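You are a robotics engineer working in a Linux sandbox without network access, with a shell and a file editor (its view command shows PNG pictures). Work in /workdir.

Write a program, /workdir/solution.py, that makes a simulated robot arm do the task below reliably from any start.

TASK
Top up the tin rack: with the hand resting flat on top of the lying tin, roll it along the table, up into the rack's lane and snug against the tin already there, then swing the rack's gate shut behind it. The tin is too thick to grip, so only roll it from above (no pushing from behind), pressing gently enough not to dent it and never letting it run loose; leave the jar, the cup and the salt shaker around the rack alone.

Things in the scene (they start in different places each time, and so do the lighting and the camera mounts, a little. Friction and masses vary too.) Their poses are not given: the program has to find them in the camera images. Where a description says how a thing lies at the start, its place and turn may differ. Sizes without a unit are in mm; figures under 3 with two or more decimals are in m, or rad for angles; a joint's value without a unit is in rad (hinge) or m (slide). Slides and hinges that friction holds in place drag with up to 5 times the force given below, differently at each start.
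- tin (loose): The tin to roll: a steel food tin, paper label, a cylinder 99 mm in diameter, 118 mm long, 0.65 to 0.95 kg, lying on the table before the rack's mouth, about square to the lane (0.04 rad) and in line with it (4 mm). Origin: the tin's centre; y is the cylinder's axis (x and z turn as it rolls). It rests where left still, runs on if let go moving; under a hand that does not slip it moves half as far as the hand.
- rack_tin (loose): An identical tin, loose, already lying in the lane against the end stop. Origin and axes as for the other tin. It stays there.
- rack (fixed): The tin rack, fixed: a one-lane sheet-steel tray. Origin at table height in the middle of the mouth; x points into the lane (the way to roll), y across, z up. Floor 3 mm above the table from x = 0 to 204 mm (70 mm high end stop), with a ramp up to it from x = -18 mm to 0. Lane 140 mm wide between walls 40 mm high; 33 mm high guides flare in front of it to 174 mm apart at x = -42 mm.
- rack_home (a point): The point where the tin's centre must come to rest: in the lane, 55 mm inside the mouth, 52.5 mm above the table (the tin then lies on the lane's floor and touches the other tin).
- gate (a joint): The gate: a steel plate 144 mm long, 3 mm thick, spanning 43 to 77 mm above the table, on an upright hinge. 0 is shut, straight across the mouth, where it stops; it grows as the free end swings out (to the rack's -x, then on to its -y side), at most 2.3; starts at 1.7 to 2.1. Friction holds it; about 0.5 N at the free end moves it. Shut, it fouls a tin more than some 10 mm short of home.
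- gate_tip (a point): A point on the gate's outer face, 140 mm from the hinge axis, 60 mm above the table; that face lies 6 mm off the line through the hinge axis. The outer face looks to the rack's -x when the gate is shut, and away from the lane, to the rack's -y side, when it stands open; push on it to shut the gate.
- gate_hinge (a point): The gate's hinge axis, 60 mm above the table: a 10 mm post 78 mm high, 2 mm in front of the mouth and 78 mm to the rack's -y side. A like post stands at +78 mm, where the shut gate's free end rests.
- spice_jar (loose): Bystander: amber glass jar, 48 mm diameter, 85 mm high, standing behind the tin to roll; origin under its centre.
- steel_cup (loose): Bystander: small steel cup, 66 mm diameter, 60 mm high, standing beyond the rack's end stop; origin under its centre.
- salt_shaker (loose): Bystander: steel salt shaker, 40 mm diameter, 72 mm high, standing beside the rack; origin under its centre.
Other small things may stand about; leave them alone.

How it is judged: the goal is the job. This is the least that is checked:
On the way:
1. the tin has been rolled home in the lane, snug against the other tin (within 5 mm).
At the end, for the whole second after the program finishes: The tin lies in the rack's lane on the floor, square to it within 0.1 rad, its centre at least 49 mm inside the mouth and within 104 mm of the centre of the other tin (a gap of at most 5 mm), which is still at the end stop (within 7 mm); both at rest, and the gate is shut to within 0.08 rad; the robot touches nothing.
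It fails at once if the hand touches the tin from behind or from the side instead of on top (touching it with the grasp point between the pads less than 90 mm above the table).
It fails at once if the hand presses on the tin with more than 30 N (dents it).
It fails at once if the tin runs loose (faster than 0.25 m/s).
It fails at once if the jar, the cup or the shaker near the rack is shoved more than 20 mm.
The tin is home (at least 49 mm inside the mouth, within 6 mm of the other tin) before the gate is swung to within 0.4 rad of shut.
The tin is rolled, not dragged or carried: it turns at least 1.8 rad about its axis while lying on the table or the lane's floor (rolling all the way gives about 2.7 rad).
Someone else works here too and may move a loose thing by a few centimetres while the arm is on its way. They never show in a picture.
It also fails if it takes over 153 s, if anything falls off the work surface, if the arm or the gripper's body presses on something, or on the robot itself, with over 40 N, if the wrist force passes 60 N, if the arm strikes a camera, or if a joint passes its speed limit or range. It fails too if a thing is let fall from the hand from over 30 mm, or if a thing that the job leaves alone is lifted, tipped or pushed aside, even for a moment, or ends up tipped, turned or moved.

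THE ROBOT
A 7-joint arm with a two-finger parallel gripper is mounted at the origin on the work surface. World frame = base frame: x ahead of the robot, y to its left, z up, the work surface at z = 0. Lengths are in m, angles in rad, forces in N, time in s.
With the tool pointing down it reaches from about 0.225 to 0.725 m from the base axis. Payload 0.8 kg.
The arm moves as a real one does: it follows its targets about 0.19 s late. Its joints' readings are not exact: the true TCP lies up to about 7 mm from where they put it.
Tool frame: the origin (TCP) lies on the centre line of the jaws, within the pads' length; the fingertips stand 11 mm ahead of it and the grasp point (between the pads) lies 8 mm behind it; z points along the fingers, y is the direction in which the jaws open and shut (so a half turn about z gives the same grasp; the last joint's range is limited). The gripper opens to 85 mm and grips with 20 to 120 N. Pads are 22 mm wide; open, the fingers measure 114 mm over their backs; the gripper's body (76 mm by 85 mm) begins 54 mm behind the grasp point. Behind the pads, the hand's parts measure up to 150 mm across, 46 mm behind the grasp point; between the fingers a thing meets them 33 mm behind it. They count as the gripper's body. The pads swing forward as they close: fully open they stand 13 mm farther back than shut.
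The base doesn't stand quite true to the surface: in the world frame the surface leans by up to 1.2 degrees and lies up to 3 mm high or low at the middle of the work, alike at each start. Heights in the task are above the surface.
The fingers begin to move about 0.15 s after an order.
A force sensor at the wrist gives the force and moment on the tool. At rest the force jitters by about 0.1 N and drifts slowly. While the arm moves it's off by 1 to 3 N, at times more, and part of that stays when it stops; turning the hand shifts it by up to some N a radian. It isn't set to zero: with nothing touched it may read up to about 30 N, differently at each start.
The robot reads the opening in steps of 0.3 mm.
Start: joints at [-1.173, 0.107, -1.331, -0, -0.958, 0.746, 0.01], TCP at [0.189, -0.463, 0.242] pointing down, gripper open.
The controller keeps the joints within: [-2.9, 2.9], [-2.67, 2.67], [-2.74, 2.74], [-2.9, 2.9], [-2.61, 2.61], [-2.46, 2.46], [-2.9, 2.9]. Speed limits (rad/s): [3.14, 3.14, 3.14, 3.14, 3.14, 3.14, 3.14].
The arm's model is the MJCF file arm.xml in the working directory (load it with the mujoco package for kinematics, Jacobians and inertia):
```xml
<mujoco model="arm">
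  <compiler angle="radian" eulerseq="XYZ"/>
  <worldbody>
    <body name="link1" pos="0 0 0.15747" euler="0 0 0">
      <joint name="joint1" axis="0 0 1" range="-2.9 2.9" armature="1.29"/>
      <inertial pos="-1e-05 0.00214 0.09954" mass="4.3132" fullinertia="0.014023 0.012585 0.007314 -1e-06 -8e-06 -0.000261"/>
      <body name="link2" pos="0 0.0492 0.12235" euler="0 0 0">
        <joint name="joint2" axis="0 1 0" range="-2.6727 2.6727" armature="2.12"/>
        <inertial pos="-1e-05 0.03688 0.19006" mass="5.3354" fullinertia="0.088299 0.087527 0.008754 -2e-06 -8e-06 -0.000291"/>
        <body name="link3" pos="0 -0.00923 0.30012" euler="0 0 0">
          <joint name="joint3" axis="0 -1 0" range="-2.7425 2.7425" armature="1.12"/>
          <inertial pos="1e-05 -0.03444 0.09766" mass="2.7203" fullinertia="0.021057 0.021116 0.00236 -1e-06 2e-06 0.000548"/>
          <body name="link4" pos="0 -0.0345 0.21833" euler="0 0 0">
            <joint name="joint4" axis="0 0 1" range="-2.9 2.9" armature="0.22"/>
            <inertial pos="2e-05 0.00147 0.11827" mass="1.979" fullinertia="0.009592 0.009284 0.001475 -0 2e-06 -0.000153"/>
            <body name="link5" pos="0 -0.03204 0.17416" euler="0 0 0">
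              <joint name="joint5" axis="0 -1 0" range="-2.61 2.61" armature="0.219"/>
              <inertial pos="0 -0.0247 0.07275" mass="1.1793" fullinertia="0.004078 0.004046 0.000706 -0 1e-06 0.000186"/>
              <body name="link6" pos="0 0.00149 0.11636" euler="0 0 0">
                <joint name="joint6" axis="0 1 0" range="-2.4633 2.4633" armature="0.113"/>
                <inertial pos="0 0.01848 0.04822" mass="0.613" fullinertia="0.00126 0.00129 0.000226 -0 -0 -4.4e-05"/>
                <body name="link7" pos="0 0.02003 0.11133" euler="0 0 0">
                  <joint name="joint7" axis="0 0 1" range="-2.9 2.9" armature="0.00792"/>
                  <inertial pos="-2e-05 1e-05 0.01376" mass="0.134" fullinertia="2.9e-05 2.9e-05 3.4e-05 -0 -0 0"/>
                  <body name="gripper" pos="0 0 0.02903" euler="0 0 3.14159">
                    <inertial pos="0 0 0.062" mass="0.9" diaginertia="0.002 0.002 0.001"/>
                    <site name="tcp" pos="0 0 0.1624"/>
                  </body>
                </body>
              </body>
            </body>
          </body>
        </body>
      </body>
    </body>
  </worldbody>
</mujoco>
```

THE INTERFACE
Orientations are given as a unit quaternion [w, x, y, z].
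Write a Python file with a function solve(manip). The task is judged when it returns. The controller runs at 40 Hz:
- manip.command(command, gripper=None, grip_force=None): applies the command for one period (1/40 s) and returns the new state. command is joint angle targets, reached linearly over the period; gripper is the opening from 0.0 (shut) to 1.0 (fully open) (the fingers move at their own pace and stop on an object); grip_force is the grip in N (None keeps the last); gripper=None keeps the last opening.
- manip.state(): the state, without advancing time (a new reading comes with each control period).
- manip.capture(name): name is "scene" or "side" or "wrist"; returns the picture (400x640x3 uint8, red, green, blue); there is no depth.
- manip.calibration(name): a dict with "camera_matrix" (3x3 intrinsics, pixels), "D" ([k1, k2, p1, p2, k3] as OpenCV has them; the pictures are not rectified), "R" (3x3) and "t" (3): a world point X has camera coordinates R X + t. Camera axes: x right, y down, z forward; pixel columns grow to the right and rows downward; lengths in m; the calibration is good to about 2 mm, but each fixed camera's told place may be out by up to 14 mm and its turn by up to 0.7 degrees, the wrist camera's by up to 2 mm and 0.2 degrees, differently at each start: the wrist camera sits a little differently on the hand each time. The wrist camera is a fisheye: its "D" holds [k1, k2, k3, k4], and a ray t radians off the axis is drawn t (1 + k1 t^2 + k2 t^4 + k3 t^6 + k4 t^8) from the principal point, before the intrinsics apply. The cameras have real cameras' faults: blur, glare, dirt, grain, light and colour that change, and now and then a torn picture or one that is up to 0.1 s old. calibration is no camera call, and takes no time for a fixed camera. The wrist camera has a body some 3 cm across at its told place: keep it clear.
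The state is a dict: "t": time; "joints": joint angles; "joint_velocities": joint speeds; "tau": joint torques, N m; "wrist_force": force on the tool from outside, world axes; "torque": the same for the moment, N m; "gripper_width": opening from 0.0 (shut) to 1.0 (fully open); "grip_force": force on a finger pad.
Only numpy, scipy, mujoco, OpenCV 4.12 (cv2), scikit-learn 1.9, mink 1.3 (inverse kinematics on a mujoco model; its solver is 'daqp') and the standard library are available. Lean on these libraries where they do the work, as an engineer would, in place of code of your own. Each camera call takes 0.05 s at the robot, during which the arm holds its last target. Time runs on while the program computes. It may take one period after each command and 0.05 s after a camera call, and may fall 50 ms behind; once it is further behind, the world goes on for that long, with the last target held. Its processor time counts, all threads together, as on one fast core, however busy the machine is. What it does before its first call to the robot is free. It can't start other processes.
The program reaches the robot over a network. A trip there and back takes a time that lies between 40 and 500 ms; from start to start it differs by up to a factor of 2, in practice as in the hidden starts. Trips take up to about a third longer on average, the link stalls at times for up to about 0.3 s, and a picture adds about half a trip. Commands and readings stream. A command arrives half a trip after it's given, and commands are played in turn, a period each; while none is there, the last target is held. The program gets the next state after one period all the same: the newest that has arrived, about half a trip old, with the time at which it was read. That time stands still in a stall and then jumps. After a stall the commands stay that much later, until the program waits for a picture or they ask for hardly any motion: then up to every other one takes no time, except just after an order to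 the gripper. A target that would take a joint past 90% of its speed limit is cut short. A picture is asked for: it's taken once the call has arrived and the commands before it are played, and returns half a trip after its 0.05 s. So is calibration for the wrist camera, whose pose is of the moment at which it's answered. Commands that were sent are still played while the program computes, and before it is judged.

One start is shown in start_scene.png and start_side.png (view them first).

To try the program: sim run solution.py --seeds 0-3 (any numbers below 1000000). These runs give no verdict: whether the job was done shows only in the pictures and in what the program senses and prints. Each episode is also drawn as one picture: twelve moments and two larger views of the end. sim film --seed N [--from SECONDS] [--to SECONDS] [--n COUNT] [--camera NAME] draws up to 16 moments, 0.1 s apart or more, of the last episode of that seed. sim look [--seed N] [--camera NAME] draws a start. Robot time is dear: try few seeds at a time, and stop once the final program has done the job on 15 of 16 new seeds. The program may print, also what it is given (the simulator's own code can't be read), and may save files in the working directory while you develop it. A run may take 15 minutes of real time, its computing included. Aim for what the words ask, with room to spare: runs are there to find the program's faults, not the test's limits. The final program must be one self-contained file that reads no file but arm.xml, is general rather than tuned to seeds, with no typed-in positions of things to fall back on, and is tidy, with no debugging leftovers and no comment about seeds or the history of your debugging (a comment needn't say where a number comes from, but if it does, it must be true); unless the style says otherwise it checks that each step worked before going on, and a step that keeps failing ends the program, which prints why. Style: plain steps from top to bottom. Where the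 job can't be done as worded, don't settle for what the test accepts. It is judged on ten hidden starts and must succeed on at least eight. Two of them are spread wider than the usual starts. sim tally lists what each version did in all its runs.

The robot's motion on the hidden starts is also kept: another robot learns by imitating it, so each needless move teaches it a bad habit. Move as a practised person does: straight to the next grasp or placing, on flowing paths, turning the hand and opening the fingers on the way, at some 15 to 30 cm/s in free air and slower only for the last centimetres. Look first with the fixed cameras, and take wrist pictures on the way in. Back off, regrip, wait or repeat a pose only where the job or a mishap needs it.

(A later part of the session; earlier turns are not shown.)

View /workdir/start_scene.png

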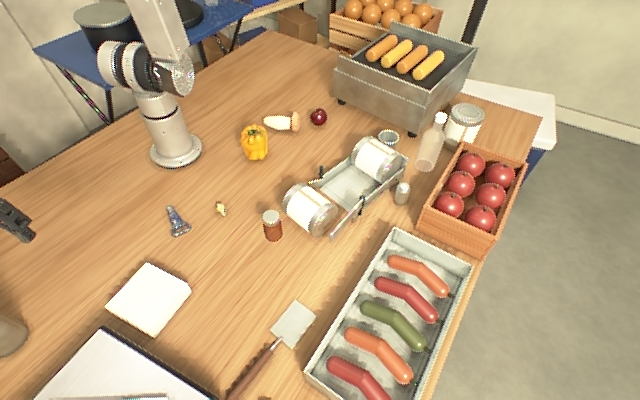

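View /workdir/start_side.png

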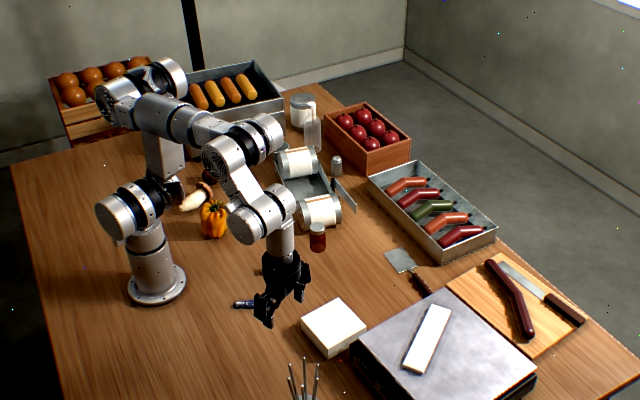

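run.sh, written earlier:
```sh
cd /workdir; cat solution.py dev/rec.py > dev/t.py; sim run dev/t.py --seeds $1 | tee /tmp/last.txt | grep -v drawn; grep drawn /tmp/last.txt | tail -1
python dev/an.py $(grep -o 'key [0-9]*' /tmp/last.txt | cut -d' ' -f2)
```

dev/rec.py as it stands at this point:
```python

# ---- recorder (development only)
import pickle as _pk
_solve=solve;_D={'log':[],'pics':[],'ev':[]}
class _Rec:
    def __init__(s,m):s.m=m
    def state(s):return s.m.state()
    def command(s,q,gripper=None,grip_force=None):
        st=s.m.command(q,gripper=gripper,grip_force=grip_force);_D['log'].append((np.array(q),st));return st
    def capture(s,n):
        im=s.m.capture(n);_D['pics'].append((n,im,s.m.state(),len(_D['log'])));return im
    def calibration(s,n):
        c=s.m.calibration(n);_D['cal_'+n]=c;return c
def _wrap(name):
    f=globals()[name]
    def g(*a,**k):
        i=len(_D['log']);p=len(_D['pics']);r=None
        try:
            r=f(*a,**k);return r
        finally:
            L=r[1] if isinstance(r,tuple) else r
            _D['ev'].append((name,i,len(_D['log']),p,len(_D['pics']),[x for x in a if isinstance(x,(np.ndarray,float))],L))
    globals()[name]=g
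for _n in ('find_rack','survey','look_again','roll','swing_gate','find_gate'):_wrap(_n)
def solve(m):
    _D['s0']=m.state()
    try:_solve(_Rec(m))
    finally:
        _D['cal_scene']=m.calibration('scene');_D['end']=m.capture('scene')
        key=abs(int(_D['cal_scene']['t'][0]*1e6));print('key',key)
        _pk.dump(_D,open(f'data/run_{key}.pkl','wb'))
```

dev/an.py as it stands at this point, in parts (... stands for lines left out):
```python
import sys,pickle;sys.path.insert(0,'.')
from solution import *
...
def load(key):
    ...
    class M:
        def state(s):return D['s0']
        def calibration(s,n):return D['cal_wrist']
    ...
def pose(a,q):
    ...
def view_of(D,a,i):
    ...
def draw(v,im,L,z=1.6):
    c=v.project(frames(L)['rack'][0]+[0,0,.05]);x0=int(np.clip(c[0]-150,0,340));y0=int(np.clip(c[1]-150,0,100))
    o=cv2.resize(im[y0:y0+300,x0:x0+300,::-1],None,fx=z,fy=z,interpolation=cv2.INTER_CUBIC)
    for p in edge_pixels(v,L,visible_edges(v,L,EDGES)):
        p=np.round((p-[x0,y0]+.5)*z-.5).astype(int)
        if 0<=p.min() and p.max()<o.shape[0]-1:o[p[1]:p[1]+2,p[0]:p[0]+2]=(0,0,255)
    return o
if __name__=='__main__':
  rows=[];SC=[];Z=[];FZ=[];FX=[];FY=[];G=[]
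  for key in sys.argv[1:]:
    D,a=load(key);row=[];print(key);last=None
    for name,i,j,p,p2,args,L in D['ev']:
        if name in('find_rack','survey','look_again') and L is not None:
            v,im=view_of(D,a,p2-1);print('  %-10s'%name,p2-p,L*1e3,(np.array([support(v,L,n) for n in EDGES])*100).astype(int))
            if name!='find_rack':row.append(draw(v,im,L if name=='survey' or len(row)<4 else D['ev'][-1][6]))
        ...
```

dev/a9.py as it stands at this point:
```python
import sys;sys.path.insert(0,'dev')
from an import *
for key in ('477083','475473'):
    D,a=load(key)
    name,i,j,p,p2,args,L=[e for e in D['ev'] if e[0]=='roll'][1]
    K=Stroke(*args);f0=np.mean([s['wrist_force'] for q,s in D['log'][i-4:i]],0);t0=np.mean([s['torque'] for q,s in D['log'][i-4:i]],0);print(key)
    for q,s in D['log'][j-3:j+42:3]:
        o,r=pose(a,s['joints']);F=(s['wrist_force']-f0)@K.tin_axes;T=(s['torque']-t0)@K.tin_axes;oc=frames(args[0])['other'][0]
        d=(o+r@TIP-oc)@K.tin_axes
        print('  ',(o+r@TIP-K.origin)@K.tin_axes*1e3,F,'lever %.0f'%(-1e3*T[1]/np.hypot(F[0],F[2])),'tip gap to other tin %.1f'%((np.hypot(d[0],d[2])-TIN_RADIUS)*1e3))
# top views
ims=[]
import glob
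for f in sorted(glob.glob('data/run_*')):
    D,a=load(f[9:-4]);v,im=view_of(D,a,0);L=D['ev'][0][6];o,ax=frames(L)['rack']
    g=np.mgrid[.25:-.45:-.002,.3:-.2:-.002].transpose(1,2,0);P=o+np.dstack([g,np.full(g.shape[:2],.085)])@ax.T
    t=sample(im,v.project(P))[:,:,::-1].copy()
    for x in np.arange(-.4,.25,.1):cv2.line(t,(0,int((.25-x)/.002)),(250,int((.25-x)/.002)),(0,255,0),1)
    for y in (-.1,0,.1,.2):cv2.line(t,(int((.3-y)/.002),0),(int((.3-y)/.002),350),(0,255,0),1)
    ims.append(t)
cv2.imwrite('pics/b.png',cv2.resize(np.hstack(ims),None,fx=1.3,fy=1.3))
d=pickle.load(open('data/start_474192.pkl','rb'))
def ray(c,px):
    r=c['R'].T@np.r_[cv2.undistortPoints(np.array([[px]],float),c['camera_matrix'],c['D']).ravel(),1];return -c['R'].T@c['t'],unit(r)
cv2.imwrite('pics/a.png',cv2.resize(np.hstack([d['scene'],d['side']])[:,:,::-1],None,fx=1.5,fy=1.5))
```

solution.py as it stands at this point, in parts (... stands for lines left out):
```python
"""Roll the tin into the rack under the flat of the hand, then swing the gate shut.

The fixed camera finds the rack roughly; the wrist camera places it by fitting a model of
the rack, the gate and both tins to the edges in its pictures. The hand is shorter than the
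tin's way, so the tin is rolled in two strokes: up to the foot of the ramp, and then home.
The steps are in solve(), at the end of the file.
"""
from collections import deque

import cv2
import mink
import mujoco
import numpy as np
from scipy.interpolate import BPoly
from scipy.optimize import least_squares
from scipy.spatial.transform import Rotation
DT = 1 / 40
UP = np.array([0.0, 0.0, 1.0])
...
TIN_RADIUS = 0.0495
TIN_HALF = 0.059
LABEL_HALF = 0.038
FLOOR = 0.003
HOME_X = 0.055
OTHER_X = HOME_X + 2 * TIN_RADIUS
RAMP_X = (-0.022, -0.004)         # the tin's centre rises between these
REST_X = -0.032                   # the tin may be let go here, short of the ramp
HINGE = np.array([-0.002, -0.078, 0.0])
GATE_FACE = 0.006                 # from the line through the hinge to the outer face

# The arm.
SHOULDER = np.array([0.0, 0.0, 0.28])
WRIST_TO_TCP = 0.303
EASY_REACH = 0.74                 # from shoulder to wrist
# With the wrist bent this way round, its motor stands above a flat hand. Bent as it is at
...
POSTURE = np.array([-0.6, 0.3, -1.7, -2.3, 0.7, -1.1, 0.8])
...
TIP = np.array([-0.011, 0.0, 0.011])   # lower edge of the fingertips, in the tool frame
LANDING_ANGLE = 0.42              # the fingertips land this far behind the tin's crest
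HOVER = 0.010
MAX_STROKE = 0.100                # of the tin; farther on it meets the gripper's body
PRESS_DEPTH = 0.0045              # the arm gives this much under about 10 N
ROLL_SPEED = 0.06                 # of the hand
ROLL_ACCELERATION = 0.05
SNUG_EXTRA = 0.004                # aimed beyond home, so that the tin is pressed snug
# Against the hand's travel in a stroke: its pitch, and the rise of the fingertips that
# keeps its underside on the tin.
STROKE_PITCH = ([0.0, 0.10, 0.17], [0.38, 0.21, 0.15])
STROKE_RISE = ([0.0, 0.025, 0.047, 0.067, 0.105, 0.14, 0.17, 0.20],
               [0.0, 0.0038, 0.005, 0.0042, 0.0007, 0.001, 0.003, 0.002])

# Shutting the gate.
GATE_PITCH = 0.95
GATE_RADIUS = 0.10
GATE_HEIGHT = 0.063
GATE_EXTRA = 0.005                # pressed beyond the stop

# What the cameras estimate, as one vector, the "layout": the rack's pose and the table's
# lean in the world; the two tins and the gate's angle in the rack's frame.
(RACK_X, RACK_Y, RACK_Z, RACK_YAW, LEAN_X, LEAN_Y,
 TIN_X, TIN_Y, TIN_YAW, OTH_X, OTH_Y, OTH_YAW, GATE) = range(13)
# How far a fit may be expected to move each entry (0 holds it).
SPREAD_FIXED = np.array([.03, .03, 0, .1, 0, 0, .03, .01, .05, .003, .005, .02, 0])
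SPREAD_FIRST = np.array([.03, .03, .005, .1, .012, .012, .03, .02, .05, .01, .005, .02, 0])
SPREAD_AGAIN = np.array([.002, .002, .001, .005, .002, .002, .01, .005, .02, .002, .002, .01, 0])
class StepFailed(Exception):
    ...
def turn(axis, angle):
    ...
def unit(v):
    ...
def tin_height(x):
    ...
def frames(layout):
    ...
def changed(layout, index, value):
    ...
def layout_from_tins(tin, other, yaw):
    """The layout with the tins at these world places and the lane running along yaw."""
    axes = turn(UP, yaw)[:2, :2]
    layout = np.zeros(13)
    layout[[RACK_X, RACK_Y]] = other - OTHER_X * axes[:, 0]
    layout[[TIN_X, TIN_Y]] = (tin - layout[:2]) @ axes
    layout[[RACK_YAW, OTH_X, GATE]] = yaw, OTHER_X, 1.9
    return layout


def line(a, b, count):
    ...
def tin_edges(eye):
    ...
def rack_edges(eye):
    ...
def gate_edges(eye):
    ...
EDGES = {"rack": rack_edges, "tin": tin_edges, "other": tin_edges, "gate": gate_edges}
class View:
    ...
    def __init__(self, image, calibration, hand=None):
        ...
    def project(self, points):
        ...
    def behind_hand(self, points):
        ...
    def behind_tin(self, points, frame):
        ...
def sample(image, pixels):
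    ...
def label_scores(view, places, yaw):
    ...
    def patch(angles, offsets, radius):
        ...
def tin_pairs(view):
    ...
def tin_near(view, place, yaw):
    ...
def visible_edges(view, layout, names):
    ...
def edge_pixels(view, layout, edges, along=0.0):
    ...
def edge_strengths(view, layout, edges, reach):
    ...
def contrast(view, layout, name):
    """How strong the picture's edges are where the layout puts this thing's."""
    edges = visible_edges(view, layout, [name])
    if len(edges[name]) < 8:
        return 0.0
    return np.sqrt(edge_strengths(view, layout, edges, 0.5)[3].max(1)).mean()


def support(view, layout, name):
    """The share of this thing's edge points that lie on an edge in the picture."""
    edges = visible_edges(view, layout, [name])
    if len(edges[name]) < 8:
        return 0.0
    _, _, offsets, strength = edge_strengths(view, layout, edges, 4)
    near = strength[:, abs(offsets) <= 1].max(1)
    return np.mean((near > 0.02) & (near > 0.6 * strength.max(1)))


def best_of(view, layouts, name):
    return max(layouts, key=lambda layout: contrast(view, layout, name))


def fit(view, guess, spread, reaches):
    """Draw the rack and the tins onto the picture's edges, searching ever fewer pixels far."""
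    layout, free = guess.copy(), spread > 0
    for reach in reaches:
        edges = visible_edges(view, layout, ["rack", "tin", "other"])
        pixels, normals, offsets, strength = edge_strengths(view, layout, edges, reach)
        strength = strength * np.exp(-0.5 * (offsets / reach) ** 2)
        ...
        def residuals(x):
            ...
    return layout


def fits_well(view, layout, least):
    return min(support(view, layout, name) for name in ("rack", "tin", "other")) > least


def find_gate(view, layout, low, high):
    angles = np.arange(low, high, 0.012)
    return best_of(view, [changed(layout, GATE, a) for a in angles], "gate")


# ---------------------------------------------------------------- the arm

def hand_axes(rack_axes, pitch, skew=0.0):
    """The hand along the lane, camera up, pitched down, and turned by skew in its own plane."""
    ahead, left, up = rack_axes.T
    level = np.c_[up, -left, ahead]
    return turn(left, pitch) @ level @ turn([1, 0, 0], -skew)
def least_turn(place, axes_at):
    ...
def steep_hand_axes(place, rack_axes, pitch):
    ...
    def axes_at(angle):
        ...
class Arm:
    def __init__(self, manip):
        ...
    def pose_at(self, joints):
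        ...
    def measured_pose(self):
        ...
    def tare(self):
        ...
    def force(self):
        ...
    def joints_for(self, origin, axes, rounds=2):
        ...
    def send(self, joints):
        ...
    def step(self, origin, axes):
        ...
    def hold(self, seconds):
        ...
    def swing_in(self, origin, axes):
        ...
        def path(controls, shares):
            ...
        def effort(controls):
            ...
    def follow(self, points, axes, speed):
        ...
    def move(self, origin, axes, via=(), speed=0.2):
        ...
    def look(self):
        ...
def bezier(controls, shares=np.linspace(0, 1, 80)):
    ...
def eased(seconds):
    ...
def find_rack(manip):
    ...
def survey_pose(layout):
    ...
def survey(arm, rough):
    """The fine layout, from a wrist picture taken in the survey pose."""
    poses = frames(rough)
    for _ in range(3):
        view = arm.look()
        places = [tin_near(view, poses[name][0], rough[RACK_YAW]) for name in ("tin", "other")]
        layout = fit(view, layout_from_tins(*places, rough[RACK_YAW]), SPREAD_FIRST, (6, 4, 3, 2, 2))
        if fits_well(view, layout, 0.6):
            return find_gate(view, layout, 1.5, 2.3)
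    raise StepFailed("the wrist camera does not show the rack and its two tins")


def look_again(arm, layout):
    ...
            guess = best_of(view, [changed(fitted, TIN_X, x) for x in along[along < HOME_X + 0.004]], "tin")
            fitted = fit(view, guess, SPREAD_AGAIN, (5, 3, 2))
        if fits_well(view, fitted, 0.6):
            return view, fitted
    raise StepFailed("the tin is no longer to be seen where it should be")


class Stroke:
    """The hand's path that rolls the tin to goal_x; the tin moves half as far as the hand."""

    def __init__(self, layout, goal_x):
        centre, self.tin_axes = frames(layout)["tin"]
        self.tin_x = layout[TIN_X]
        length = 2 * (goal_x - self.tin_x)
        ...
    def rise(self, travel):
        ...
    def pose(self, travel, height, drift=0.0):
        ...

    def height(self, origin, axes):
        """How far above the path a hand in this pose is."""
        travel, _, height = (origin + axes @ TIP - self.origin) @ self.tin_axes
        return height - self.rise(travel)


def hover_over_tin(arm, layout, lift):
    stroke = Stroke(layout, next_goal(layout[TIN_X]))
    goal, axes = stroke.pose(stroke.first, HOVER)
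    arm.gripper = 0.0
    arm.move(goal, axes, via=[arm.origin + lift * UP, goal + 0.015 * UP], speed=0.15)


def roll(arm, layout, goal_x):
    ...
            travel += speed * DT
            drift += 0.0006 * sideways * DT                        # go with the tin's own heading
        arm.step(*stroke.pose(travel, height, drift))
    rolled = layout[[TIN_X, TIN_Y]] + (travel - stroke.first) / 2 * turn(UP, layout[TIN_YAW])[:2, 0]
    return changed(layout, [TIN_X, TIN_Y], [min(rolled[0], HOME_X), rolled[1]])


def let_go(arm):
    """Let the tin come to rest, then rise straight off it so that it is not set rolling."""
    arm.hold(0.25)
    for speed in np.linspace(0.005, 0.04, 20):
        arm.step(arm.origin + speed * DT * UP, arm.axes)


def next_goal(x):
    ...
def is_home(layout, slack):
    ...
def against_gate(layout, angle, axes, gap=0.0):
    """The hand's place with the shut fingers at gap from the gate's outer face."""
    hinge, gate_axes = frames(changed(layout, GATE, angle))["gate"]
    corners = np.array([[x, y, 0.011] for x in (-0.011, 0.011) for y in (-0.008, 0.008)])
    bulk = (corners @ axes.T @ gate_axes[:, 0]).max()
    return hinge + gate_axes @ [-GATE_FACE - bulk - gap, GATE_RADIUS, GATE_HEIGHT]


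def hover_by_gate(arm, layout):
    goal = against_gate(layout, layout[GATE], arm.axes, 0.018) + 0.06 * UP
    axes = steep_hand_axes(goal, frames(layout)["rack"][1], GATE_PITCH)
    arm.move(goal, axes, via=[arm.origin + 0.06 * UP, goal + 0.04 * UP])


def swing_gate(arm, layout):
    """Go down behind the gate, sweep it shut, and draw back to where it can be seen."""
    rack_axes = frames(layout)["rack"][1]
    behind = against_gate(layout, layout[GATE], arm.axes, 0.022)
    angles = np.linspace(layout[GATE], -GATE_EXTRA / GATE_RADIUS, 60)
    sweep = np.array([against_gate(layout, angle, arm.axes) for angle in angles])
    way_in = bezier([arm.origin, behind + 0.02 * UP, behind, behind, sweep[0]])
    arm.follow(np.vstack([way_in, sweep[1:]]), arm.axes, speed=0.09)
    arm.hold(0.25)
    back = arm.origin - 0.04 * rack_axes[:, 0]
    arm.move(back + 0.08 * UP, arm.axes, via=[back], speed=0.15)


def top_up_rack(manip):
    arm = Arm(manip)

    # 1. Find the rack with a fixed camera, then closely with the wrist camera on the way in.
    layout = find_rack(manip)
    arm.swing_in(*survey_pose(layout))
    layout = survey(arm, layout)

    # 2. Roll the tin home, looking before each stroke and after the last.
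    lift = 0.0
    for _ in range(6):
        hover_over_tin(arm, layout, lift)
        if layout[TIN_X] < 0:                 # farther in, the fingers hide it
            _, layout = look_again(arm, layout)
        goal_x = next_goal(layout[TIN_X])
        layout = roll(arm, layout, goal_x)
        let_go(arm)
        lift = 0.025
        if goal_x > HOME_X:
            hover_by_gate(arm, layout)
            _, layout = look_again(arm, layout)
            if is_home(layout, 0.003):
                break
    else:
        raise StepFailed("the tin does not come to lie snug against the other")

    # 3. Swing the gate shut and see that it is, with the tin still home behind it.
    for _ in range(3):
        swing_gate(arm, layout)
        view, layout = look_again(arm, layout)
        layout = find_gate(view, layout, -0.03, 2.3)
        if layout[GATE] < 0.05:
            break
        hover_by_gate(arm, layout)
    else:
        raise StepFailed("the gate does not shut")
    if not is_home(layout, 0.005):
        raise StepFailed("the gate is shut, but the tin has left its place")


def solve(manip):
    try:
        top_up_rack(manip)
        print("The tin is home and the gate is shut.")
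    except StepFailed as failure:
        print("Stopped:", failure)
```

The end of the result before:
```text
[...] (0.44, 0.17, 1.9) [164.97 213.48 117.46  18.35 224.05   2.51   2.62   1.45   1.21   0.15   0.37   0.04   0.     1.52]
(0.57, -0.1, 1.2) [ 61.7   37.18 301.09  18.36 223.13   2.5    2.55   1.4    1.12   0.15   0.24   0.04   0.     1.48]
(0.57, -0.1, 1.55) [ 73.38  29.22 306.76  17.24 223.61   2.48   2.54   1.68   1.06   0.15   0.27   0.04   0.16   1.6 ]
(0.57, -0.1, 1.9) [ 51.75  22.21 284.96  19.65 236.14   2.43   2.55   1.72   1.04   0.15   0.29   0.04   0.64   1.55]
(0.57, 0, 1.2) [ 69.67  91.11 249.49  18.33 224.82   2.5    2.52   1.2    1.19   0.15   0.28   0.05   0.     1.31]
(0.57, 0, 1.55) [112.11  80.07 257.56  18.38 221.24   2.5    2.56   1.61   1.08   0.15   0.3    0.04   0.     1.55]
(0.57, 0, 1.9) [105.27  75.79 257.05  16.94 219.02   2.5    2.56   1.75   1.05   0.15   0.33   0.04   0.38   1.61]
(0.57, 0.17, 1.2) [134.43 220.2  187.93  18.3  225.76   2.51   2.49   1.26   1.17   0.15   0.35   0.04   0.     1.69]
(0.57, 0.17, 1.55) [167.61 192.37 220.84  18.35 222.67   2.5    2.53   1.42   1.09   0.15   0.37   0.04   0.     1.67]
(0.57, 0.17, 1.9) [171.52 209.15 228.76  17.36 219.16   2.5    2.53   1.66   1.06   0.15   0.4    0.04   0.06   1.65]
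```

```bash
cd /workdir; bash dev/run.sh 12-14
```

View /workdir/pics/a.png

View /workdir/pics/b.png

```text
seed 12: ran (32.17 s, 0.49 s of it while the program computed)
  peaks (forces smoothed over 0.04 s; joint_speed as a share of its limit): {'wrist_N': 11.7, 'joint_speed': 0.58}
  printed:
    The tin is home and the gate is shut.
    key 462148
seed 13: ran (35.23 s, 0.67 s of it while the program computed)
  peaks (forces smoothed over 0.04 s; joint_speed as a share of its limit): {'wrist_N': 11.95, 'joint_speed': 0.59}
  printed:
    The tin is home and the gate is shut.
    key 447490
seed 14: ran (32.48 s, 0.52 s of it while the program computed)
  peaks (forces smoothed over 0.04 s; joint_speed as a share of its limit): {'wrist_N': 12.15, 'joint_speed': 0.6}
  printed:
    The tin is home and the gate is shut.
    key 485125
3 run
seed 14 drawn, picture: /workdir/pics/film_22_14.png
462148
  find_rack  1 [ 464.9    9.3    0.  1402.2    0.     0.  -108.1   -2.8  -19.   150.4   -4.6    6.4 1900. ] [95 90 85 36]
  gate 2.112
  survey     1 [ 459.5   13.9    2.5 1396.2  -13.4   -1.1 -109.1   -4.1  -15.9  155.4    2.9    2.  2112. ] [ 83 100  99  76]
  look_again 1 [ 459.1   13.7    2.8 1394.6  -13.3   -1.1 -110.3   -3.9  -16.2  155.4    3.1    4.1 2112. ] [78 82 94 59]
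    end cmd 156.6 max 156.2 at release 155.3  |F| 12.9
    tip gap 89.3
  stroke to -32.0 skew 0.00 Fz 9.0..12.7 Fx -2.6 Fy 1.3 grasp z 105  5.3s
  look_again 1 [ 460.1   12.9    1.6 1395.7  -14.5   -1.2  -31.5   -4.7  -17.1  155.6    3.     6.7 2112. ] [84 92 98 55]
    end cmd 181.0 max 180.7 at release 179.9  |F| 11.3
    tip gap 5.6
  stroke to 55.0 skew 0.00 Fz 6.6..11.0 Fx -2.9 Fy 1.7 grasp z 108  5.7s
  look_again 1 [ 458.8   16.     0.6 1407.5  -15.3   -1.3   56.3   -9.3   -3.4  154.    -0.7   11.9 2112. ] [91 92 96 90]
  gate force 7.7
  look_again 1 [ 460.4   16.4    2.3 1402.2  -15.1   -1.5   57.5   -7.8  -15.2  154.1    1.8   12.7 2112. ] [76 98 91 14]
  gate -0.006
447490
  find_rack  1 [ 453.5   18.9    0.  1434.9    0.     0.  -124.7    0.4  -24.9  152.    -3.4    6.5 1900. ] [92 90 85 43]
  gate 2.040
  survey     1 [ 461.4   16.9    2.4 1437.5   -9.3   -7.  -125.1    1.4  -20.1  152.9    3.7    2.8 2040. ] [87 98 98 91]
  look_again 1 [ 460.6   15.6    1.7 1436.6   -9.9   -6.7 -124.9    1.3  -30.4  152.7    2.9    4.6 2040. ] [90 90 99 60]
    end cmd 185.7 max 185.6 at release 184.7  |F| 11.9
    tip gap 73.3
  stroke to -32.0 skew 0.00 Fz 7.9..11.9 Fx -2.5 Fy 2.0 grasp z 107  5.9s
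  look_again 1 [ 461.5   15.     0.6 1436.9  -11.2   -6.7  -31.8   -0.1  -32.   154.1    3.7    6.1 2040. ] [ 84 100  99  55]
    end cmd 181.5 max 181.5 at release 181.1  |F| 11.9
    tip gap 5.0
  stroke to 55.0 skew 0.00 Fz 6.4..11.6 Fx -3.8 Fy 1.8 grasp z 109  5.9s
  look_again 1 [ 459.8   17.4   -0.5 1449.2  -11.8   -7.2   56.4   -5.7   -4.   154.    -0.2   14.2 2040. ] [92 99 96 95]
  gate force 6.7
  look_again 1 [ 460.3   17.9    2.2 1453.7  -11.5   -7.3   54.2   -5.5   -8.5  153.4   -0.1   13.2 2040. ] [77 94 92 15]
  gate -0.006
485125
  find_rack  1 [ 454.9  122.6    0.  1779.7    0.     0.   -93.3   -0.5   -5.2  155.3   -3.3    4.  1900. ] [90 96 89 73]
  gate 2.088
  survey     1 [ 466.4  115.4   -1.3 1762.2   -8.6  -10.7  -95.5   -1.8   25.5  154.     1.6    6.  2088. ] [83 96 94 97]
  look_again 1 [ 466.2  113.8   -1.1 1761.7   -8.1  -10.6  -94.6   -1.5   19.6  154.9    1.5    5.1 2088. ] [86 97 99 81]
    end cmd 125.1 max 124.7 at release 124.0  |F| 11.7
    tip gap 104.3
  stroke to -32.0 skew 0.00 Fz 8.1..11.5 Fx -3.3 Fy 1.7 grasp z 108  4.7s
  look_again 1 [ 465.9  114.3   -2.1 1762.7   -8.9  -10.4  -32.8   -0.6   19.6  153.9    0.6    4.4 2088. ] [ 91 100  94  62]
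    end cmd 183.6 max 183.3 at release 182.4  |F| 12.4
    tip gap 5.6
  stroke to 55.0 skew 0.00 Fz 7.6..11.9 Fx -3.2 Fy 1.9 grasp z 110  5.7s
  look_again 1 [ 465.1  113.7   -2.5 1771.3   -9.2   -9.6   56.5   -0.1    5.8  153.1   -2.1    4.8 2088. ] [93 90 96 83]
  gate force 5.5
  look_again 1 [ 467.7  114.7   -1.2 1765.2   -8.9   -9.4   53.8    2.7   -4.9  153.8    1.6    5.5 2088. ] [71 94 98 18]
  gate -0.006
```

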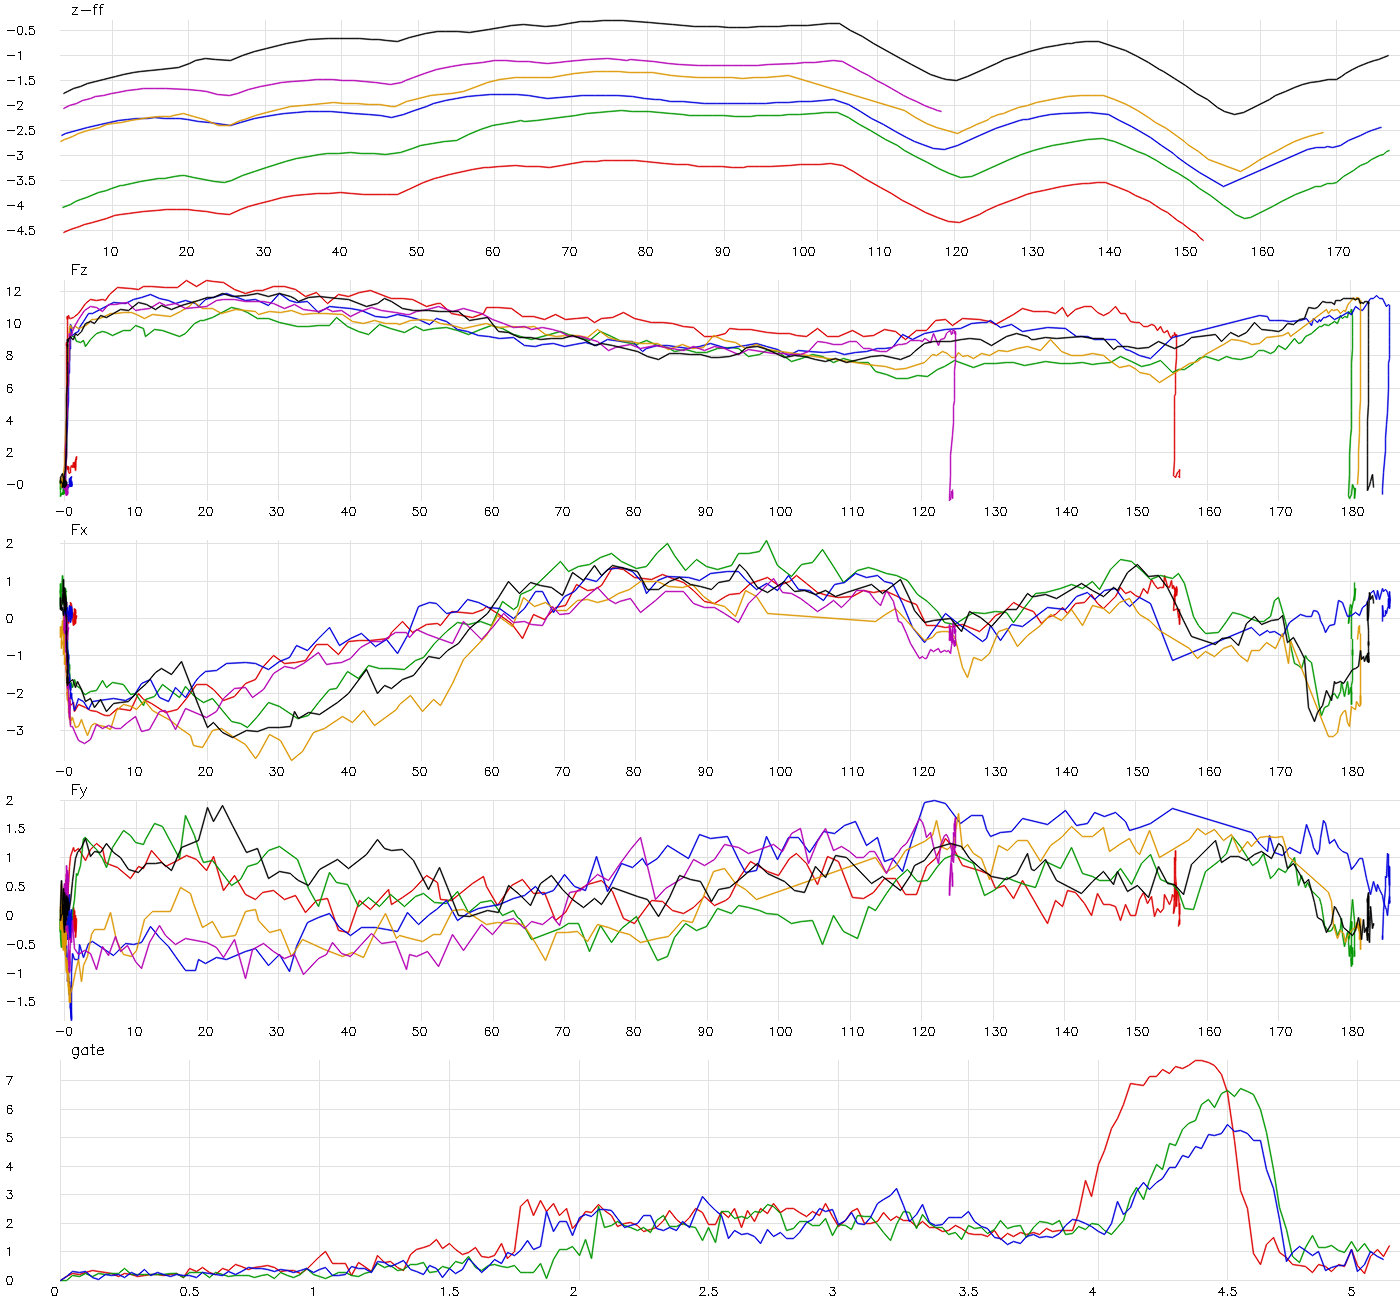

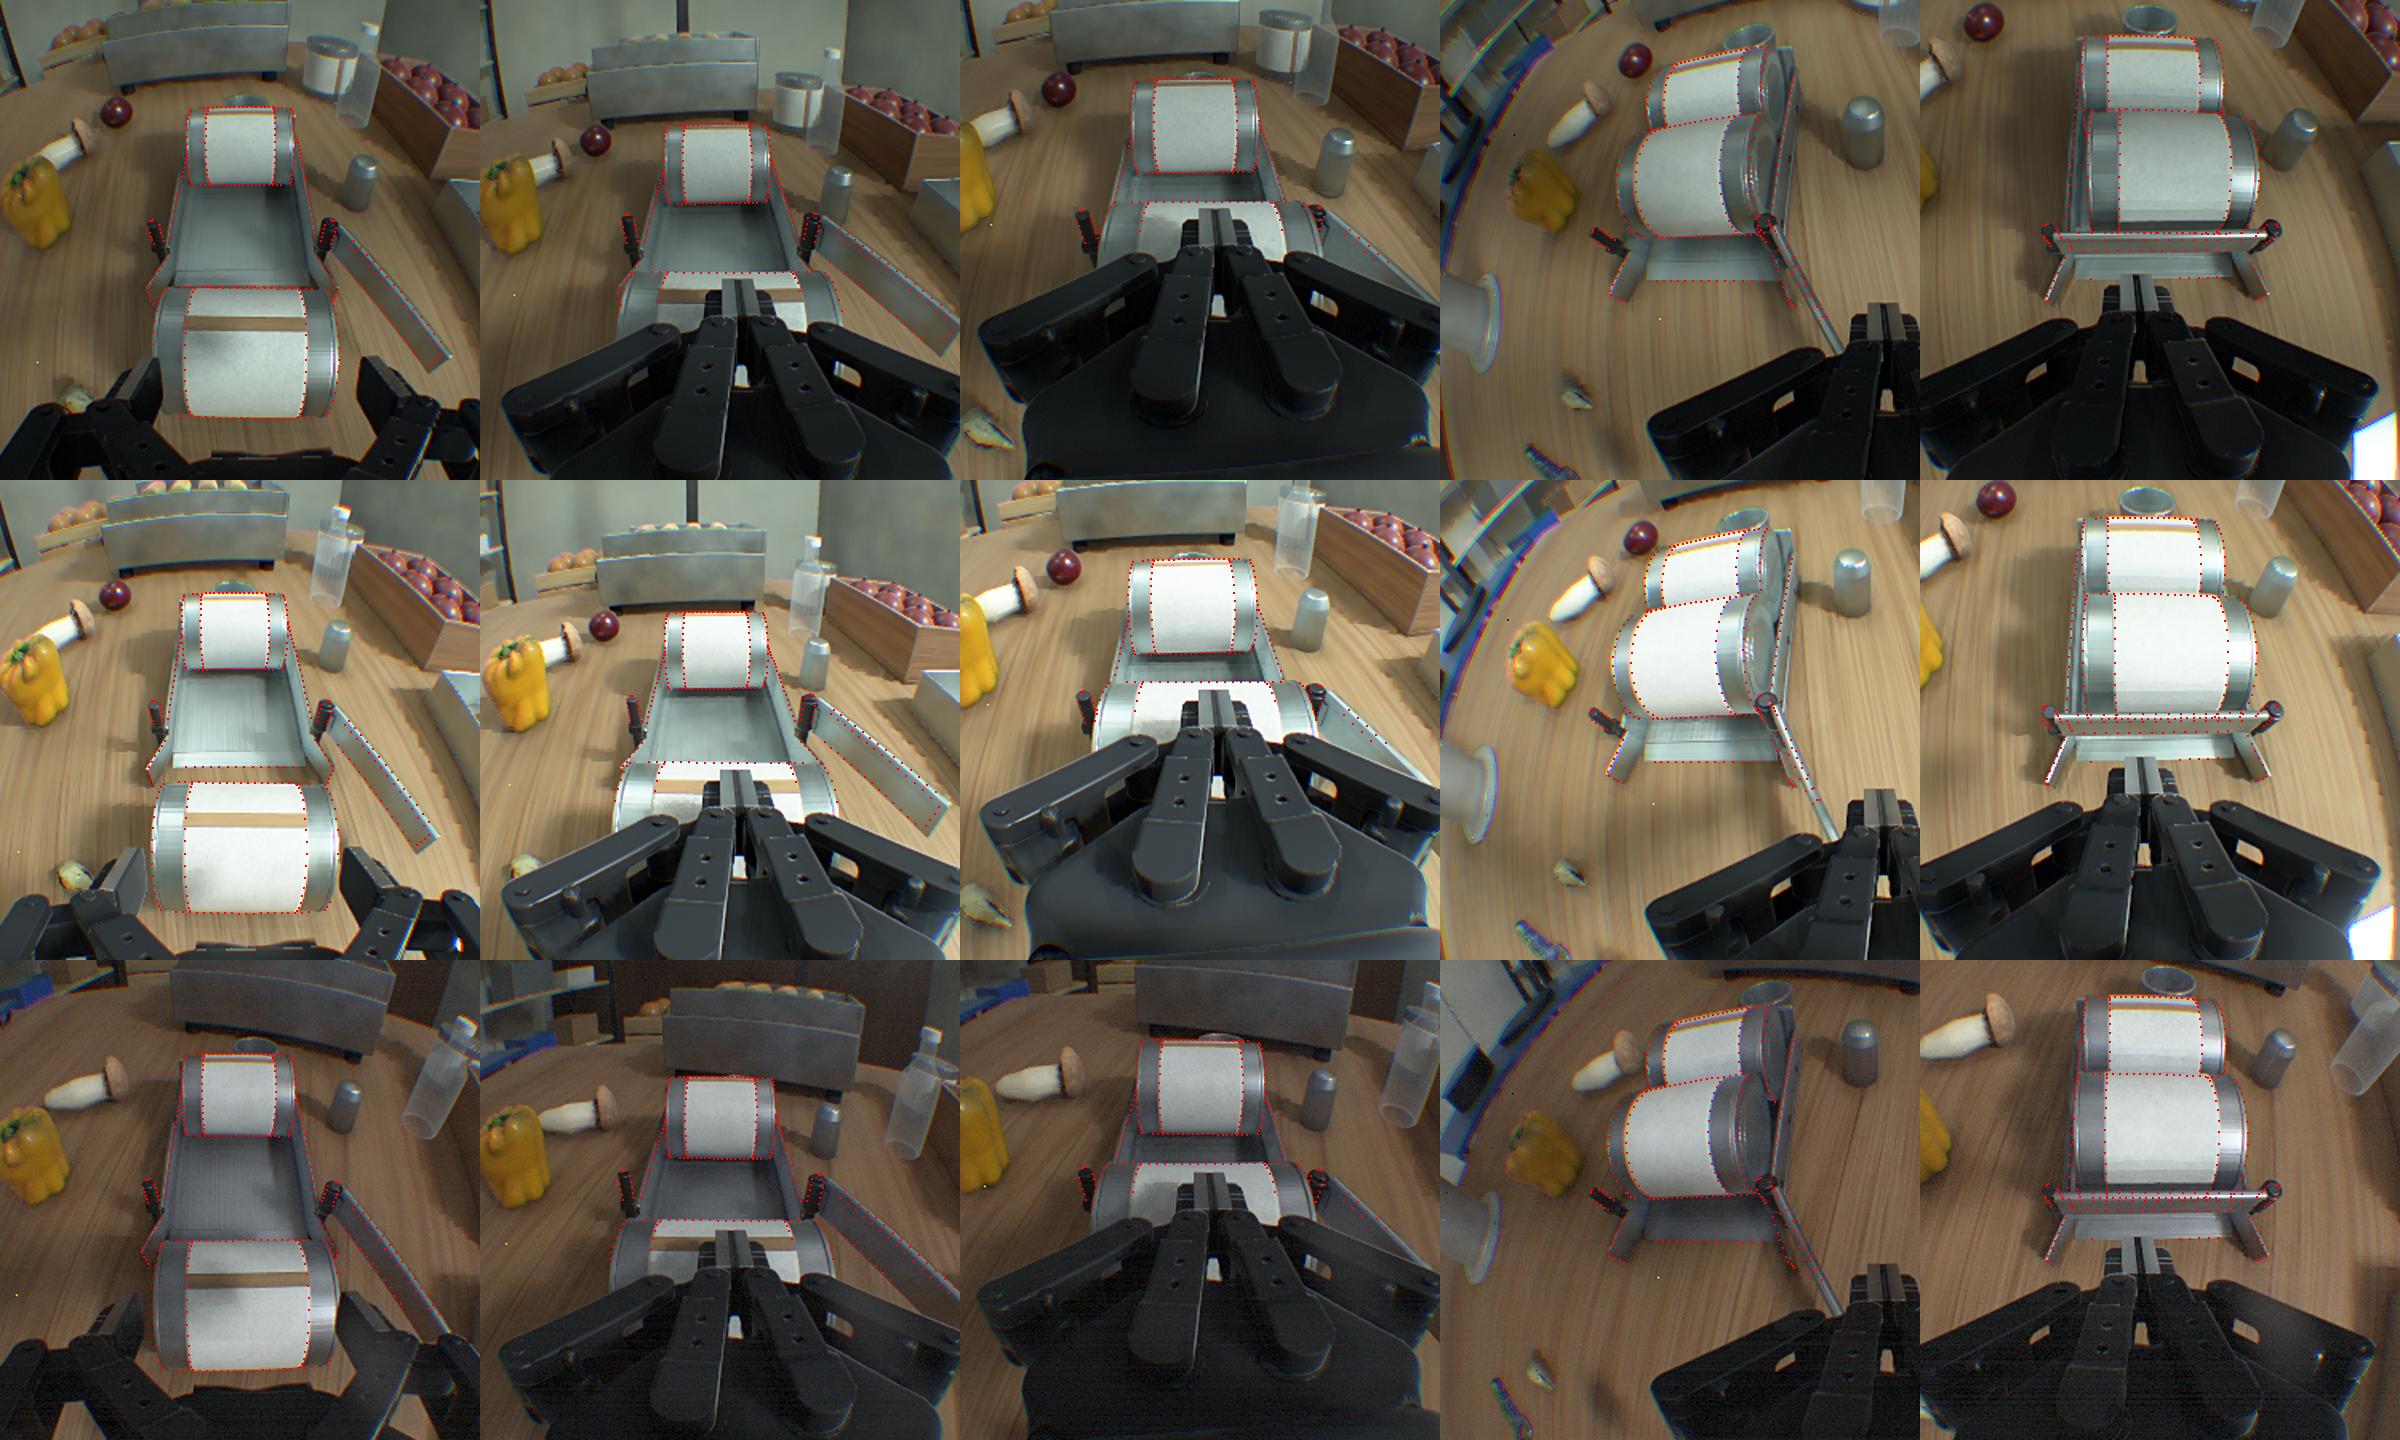

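```bash
cd /workdir; python - <<'E'
s=open('solution.py').read()
def rep(a,b):
    global s
    assert a in s,a
    s=s.replace(a,b)
rep("[0.0, 0.0038, 0.005, 0.0042, 0.0007, 0.001, 0.003, 0.002]","[0.0, 0.0042, 0.0058, 0.0054, 0.002, 0.0015, 0.0029, 0.0025]")
rep("yaw, OTHER_X, 1.9","yaw, OTHER_X, GATE_WIDEST")
rep("GATE_FACE = 0.006 ","GATE_WIDEST = 2.1                 # at the start\nGATE_FACE = 0.006 ")
rep("GATE_HEIGHT = 0.063","GATE_HEIGHT = ([1.2, 1.7], [0.063, 0.073])   # against its angle: higher outside, near other things")
rep("GATE_RADIUS, GATE_HEIGHT]","GATE_RADIUS, np.interp(angle, *GATE_HEIGHT)]")
a=s.index("def support(");b=s.index("def best_of")
s=s[:a]+'''def support(view, layout, name):
    """The share of this thing's edge points that lie on an edge in the picture."""
    edges = visible_edges(view, layout, [name])
    if len(edges[name]) < 8:
        return 0.0
    _, _, offsets, strength = edge_strengths(view, layout, edges, 4)
    near = strength[:, abs(offsets) <= 1].max(1)
    matched = (near > 0.02) & (near > 0.6 * strength.max(1))
    # Edges along the lane still match when the tin has rolled, so its outline counts apart.
    outline = abs(edges[name][:, 4]) > 0.9
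    if name == "tin" and outline.any():
        return min(matched.mean(), matched[outline].mean())
    return matched.mean()


'''+s[b:]
a=s.index("def find_gate");b=s.index("# ---------------------------------------------------------------- the arm")
s=s[:a]+'''def find_gate(view, layout, least):
    """The layout with the gate's angle, which is at least this; None if it cannot be made out."""
    layout = best_of(view, [changed(layout, GATE, a) for a in np.arange(least, 2.3, 0.012)], "gate")
    return layout if support(view, layout, "gate") > 0.45 else None


'''+s[b:]
a=s.index("        if fits_well(view, layout, 0.6):");b=s.index("class Stroke")
s=s[:a]+'''        if fits_well(view, layout, 0.5):
            with_gate = find_gate(view, layout, 1.5)
            return layout if with_gate is None else with_gate
    raise StepFailed("the wrist camera does not show the rack and its two tins")


def look_again(arm, layout):
    """Bring the layout up to date; if the tin is not where it was left, search for it anew."""
    for _ in range(2):
        view = arm.look()
        fitted = fit(view, layout, SPREAD_AGAIN, (5, 3, 2))
        if fits_well(view, fitted, 0.55):
            return fitted
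    print("The tin is not where it was expected; searching for it.")
    arm.gripper = 1.0
    arm.move(*survey_pose(layout), via=[arm.origin + 0.03 * UP])
    return survey(arm, layout)


def look_at_gate(arm, layout):
    for _ in range(3):
        view = arm.look()
        fitted = find_gate(view, fit(view, layout, SPREAD_AGAIN, (5, 3, 2)), -0.03)
        if fitted is not None:
            return fitted
    raise StepFailed("the wrist camera does not show the gate")


'''+s[b:]
a=s.index("def hover_over_tin");b=s.index("def let_go")
s=s[:a]+'''def hover_over_tin(arm, layout):
    stroke = Stroke(layout, next_goal(layout[TIN_X]))
    goal, axes = stroke.pose(stroke.first, HOVER)
    if np.linalg.norm(goal - arm.origin) > 0.01:
        lift = max(goal[2] + 0.025 - arm.origin[2], 0)
        arm.gripper = 0.0
        arm.move(goal, axes, via=[arm.origin + lift * UP, goal + 0.015 * UP], speed=0.15)


def roll(arm, layout, goal_x):
    """Lay the hand on the tin and roll it to goal_x. Returns where it should now lie."""
    hover_over_tin(arm, layout)
    stroke = Stroke(layout, goal_x)
    travel, height, drift, speed, landed = stroke.first, -PRESS_DEPTH, 0.0, 0.0, False
    arm.tare()
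    arm.move(*stroke.pose(travel, height), speed=0.1)
    while travel < stroke.last:
        ahead, sideways, pressing = arm.force() @ stroke.tin_axes
        if height < -0.016 or pressing > 22 or ahead < -9:
            print(f"A stroke ended early, pressing with {pressing:.0f} N and pushing with {-ahead:.0f} N.")
            break
        landed = landed or pressing > 4
        if landed:
            # The arm is the spring: aim a little below where the tin is holding the hand.
            wanted = stroke.height(*arm.measured_pose()) - PRESS_DEPTH
            height += np.clip(0.2 * (wanted - height), -0.012 * DT, 0.03 * DT)
            drift += 0.0006 * sideways * DT                        # go with the tin's own heading
            braking = np.sqrt(2 * ROLL_ACCELERATION * (stroke.last - travel))
            speed = min(speed + 2 * ROLL_ACCELERATION * DT, ROLL_SPEED, braking + 0.001)
            travel += speed * DT
        else:
            height -= 0.003 * DT
        arm.step(*stroke.pose(travel, height, drift))
    rolled = layout[[TIN_X, TIN_Y]] + (travel - stroke.first) / 2 * turn(UP, layout[TIN_YAW])[:2, 0]
    return changed(layout, [TIN_X, TIN_Y], [min(rolled[0], HOME_X), rolled[1]])


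'''+s[b:]
a=s.index("def hover_by_gate")
s=s[:a]+'''def hover_by_gate(arm, layout):
    goal = against_gate(layout, layout[GATE], arm.axes, GATE_GAP) + 0.05 * UP
    if np.linalg.norm(goal - arm.origin) > 0.02:
        axes = steep_hand_axes(goal, frames(layout)["rack"][1], GATE_PITCH)
        arm.gripper = 0.0
        arm.move(goal, axes, via=[arm.origin + 0.06 * UP, goal + 0.04 * UP])


def swing_gate(arm, layout):
    """Go down behind the gate, sweep it shut, and draw back to where it can be seen."""
    hover_by_gate(arm, layout)
    behind = against_gate(layout, layout[GATE], arm.axes, GATE_GAP)
    angles = np.linspace(layout[GATE], -GATE_EXTRA / GATE_RADIUS, 60)
    sweep = np.array([against_gate(layout, angle, arm.axes) for angle in angles])
    way_in = bezier([arm.origin, behind + 0.02 * UP, behind, behind, sweep[0]])
    arm.follow(np.vstack([way_in, sweep[1:]]), arm.axes, speed=0.09)
    arm.hold(0.15)
    back = arm.origin - 0.04 * frames(layout)["rack"][1][:, 0]
    arm.move(back + 0.08 * UP, arm.axes, via=[back], speed=0.15)


def top_up_rack(manip):
    arm = Arm(manip)

    # 1. Find the rack with a fixed camera, then closely with the wrist camera on the way in.
    layout = find_rack(manip)
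    arm.swing_in(*survey_pose(layout))
    layout = survey(arm, layout)

    # 2. Roll the tin home, looking before each stroke and after the last.
    for _ in range(6):
        hover_over_tin(arm, layout)
        if layout[TIN_X] < 0:                 # farther in, the fingers hide it
            layout = look_again(arm, layout)
        goal_x = next_goal(layout[TIN_X])
        layout = roll(arm, layout, goal_x)
        let_go(arm)
        if goal_x > HOME_X:
            hover_by_gate(arm, layout)
            layout = look_again(arm, layout)
            if is_home(layout, 0.003):
                break
    else:
        raise StepFailed("the tin does not come to lie snug against the other")

    # 3. Swing the gate shut and see that it is, with the tin still home behind it.
    for _ in range(3):
        swing_gate(arm, layout)
        layout = look_at_gate(arm, layout)
        if layout[GATE] < 0.05:
            break
    else:
        raise StepFailed("the gate does not shut")
    if not is_home(layout, 0.005):
        raise StepFailed("the gate is shut, but the tin has left its place")


def solve(manip):
    try:
        top_up_rack(manip)
        print("The tin is home and the gate is shut.")
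    except StepFailed as failure:
        print("Stopped:", failure)
'''
rep("GATE_EXTRA = ","GATE_GAP = 0.018                  # the fingers come down this far from its face\nGATE_EXTRA = ")
rep("The steps are in solve(), at the end","The steps are in top_up_rack(), at the end")
open('solution.py','w').write(s)
s=open('dev/rec.py').read();rep("'find_gate')","'look_at_gate')");open('dev/rec.py','w').write(s)
s=open('dev/an.py').read()
rep("if name in('find_rack','survey','look_again') and","if name in('find_rack','survey','look_again','look_at_gate') and")
rep("L if name=='survey' or len(row)<4 else D['ev'][-1][6]","L")
open('dev/an.py','w').write(s)
E
cat > dev/t_moved.py <<'E'
import sys,glob;sys.path.insert(0,'dev')
from an import *
for f in sorted(glob.glob('data/run_*')):
    D,a=load(f[9:-4]);print(f[9:-4]);k=0
    for name,i,j,p,p2,args,L in D['ev']:
        if L is None or name not in('find_rack','survey','look_again','look_at_gate'):continue
        v,im=view_of(D,a,p2-1);sup=[int(100*support(v,L,n)) for n in ('rack','tin','other')];out=''
        if name=='look_again' or name=='look_at_gate':
            k+=1
            if k<4:
              for dx,dy in ((-30,0),(-20,0),(-10,0),(-5,0),(10,0),(20,0),(30,0),(0,20),(0,-20)):
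                g=L.copy();g[[TIN_X,TIN_Y]]+=np.array([dx,dy])/1e3;r=fit(v,g,SPREAD_AGAIN,(5,3,2));e=np.linalg.norm((r-L)[[TIN_X,TIN_Y]])*1e3
                out+=' ok  ' if e<3 else (' X%-3d'%e if fits_well(v,r,.55) else ' rej ')
            else:
                g=find_gate(v,L,-.03);out='gate None' if g is None else 'gate %.3f %.2f'%(g[GATE],support(v,g,'gate'))
        if name=='survey':
            g=find_gate(v,L,1.5);out='gate None' if g is None else 'gate %.3f %.2f'%(g[GATE],support(v,g,'gate'))
        print('   %-11s'%name,sup,out)
E
python dev/t_moved.py
```

```text
434720
   find_rack   [81, 91, 90] 
   survey      [91, 100, 95] gate 1.812 0.89
   look_again  [84, 89, 98]  X25  X15  X15  ok   ok   rej  rej  X19  X19 
   look_again  [85, 88, 94]  rej  rej  ok   ok   X13  X27  X28  X18  X21 
   look_again  [95, 99, 100]  rej  rej  rej  ok   ok   X13  rej  X20  X19 
   look_again  [82, 87, 94] gate 0.006 0.83
440080
   find_rack   [80, 94, 94] 
   survey      [86, 95, 96] gate 1.812 0.86
   look_again  [86, 94, 99]  rej  X15  X15  ok   rej  rej  rej  X20  X21 
   look_again  [86, 100, 94]  rej  X19  rej  ok   rej  X16  X28  X20  X20 
   look_again  [96, 94, 96]  rej  rej  ok   ok   ok   X16  rej  X20  X19 
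   look_again  [76, 91, 100] gate -0.030 0.67
447072
   find_rack   [92, 89, 88] 
   survey      [92, 92, 98] gate 2.136 0.72
   look_again  [77, 83, 100]  rej  X15  X15  ok   ok   rej  rej  rej  X21 
   look_again  [89, 90, 94]  rej  rej  ok   ok   rej  X15  X31  X21  X20 
   look_again  [95, 99, 98]  rej  rej  rej  ok   rej  rej  rej  X20  X20 
   look_again  [87, 96, 97] gate -0.030 0.61
447490
   find_rack   [92, 90, 85] 
   survey      [87, 98, 98] gate 2.040 0.91
   look_again  [90, 90, 99]  rej  X14  ok   ok   ok   rej  rej  X20  X20 
   look_again  [84, 100, 99]  rej  rej  ok   ok   X17  X26  X27  X21  X21 
   look_again  [92, 99, 96]  rej  rej  ok   ok   ok   rej  rej  X20  X20 
   look_again  [77, 94, 92] gate -0.006 0.80
462148
   find_rack   [95, 90, 85] 
   survey      [83, 100, 99] gate 2.112 0.76
   look_again  [78, 82, 94]  rej  X15  X15  ok   ok   rej  rej  X20  X20 
   look_again  [84, 90, 98]  rej  rej  rej  ok   X10  X27  X27  X21  X21 
   look_again  [91, 90, 96]  rej  rej  rej  ok   ok   X15  rej  X20  X20 
   look_again  [76, 98, 91] gate -0.006 0.76
463670
   find_rack   [83, 85, 86] 
   survey      [89, 96, 97] gate 1.956 0.95
   look_again  [82, 83, 98]  rej  X16  X15  ok   ok   rej  rej  X22  X21 
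   look_again  [86, 95, 98]  rej  rej  ok   ok   rej  rej  X38  X21  X20 
   look_again  [85, 95, 94]  rej  rej  ok   ok   ok   X17  rej  X20  X21 
   look_again  [87, 89, 97] gate -0.006 0.61
474192
   find_rack   [89, 94, 97] 
   survey      [91, 100, 98] gate 1.848 0.95
   look_again  [81, 92, 96]  rej  X15  X15  ok   rej  rej  rej  X19  X20 
   look_again  [79, 88, 98]  rej  rej  rej  ok   rej  rej  X35  X20  X21 
   look_again  [79, 85, 93]  rej  rej  ok   ok   ok   rej  rej  X20  X19 
   look_again  [81, 92, 96] gate 0.018 0.52
475473
   find_rack   [94, 95, 86] 
   survey      [86, 93, 96] gate 1.788 0.91
   look_again  [84, 96, 84]  rej  X15  X15  ok   rej  rej  rej  X20  X21 
   look_again  [83, 100, 92]  rej  X17  rej  ok   ok   X19  X31  X21  X20 
   look_again  [86, 97, 93]  rej  rej  ok   ok   ok   rej  X27  X20  X20 
477083
   find_rack   [87, 96, 93] 
   survey      [88, 97, 94] gate 1.848 0.85
   look_again  [93, 61, 94]  rej  X15  X15  ok   ok   rej  rej  X20  rej 
   look_again  [93, 91, 95]  rej  rej  rej  ok   X13  rej  X30  X20  X20 
   look_again  [90, 95, 96]  X37  X20  ok   ok   ok   rej  rej  X19  X19 
   look_again  [83, 93, 95] gate -0.006 0.54
477240
   find_rack   [93, 90, 89] 
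   survey      [91, 97, 99] gate 1.812 0.90
   look_again  [87, 89, 100]  rej  X16  X15  ok   ok   rej  rej  X20  X20 
   look_again  [82, 100, 94]  rej  X18  rej  ok   rej  X18  X30  X21  X20 
   look_again  [91, 97, 94]  rej  rej  ok   ok   ok   X17  rej  X20  X20 
   look_again  [80, 97, 97] gate -0.018 0.65
485125
   find_rack   [90, 96, 89] 
   survey      [83, 95, 94] gate 2.088 0.97
   look_again  [86, 95, 99]  X26  X14  X14  ok   ok   rej  rej  X20  X20 
   look_again  [91, 100, 94]  X24  rej  ok   ok   X9   X26  X27  X19  X20 
   look_again  [93, 82, 96]  rej  rej  ok   ok   ok   X18  rej  X20  X20 
   look_again  [71, 94, 98] gate -0.006 0.80
487731
   find_rack   [82, 97, 95] 
   survey      [75, 95, 93] gate 2.040 1.00
   look_again  [86, 94, 94]  rej  X15  X15  ok   ok   rej  rej  X20  X20 
   look_again  [83, 87, 93]  rej  X18  rej  ok   X12  X27  X28  X20  X20 
   look_again  [97, 80, 94]  rej  rej  ok   ok   ok   rej  rej  X20  X20 
   look_again  [86, 90, 97] gate 0.006 0.85
510580
   find_rack   [97, 89, 89] 
   survey      [90, 92, 95] gate 2.076 0.78
   look_again  [91, 95, 100]  X25  X16  X15  ok   ok   rej  rej  X20  X20 
   look_again  [89, 88, 98]  rej  X19  rej  ok   ok   X27  X28  X20  X21 
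   look_again  [96, 95, 94]  rej  rej  ok   ok   ok   rej  X25  X20  X20 
   look_again  [84, 94, 95] gate -0.018 0.72
```

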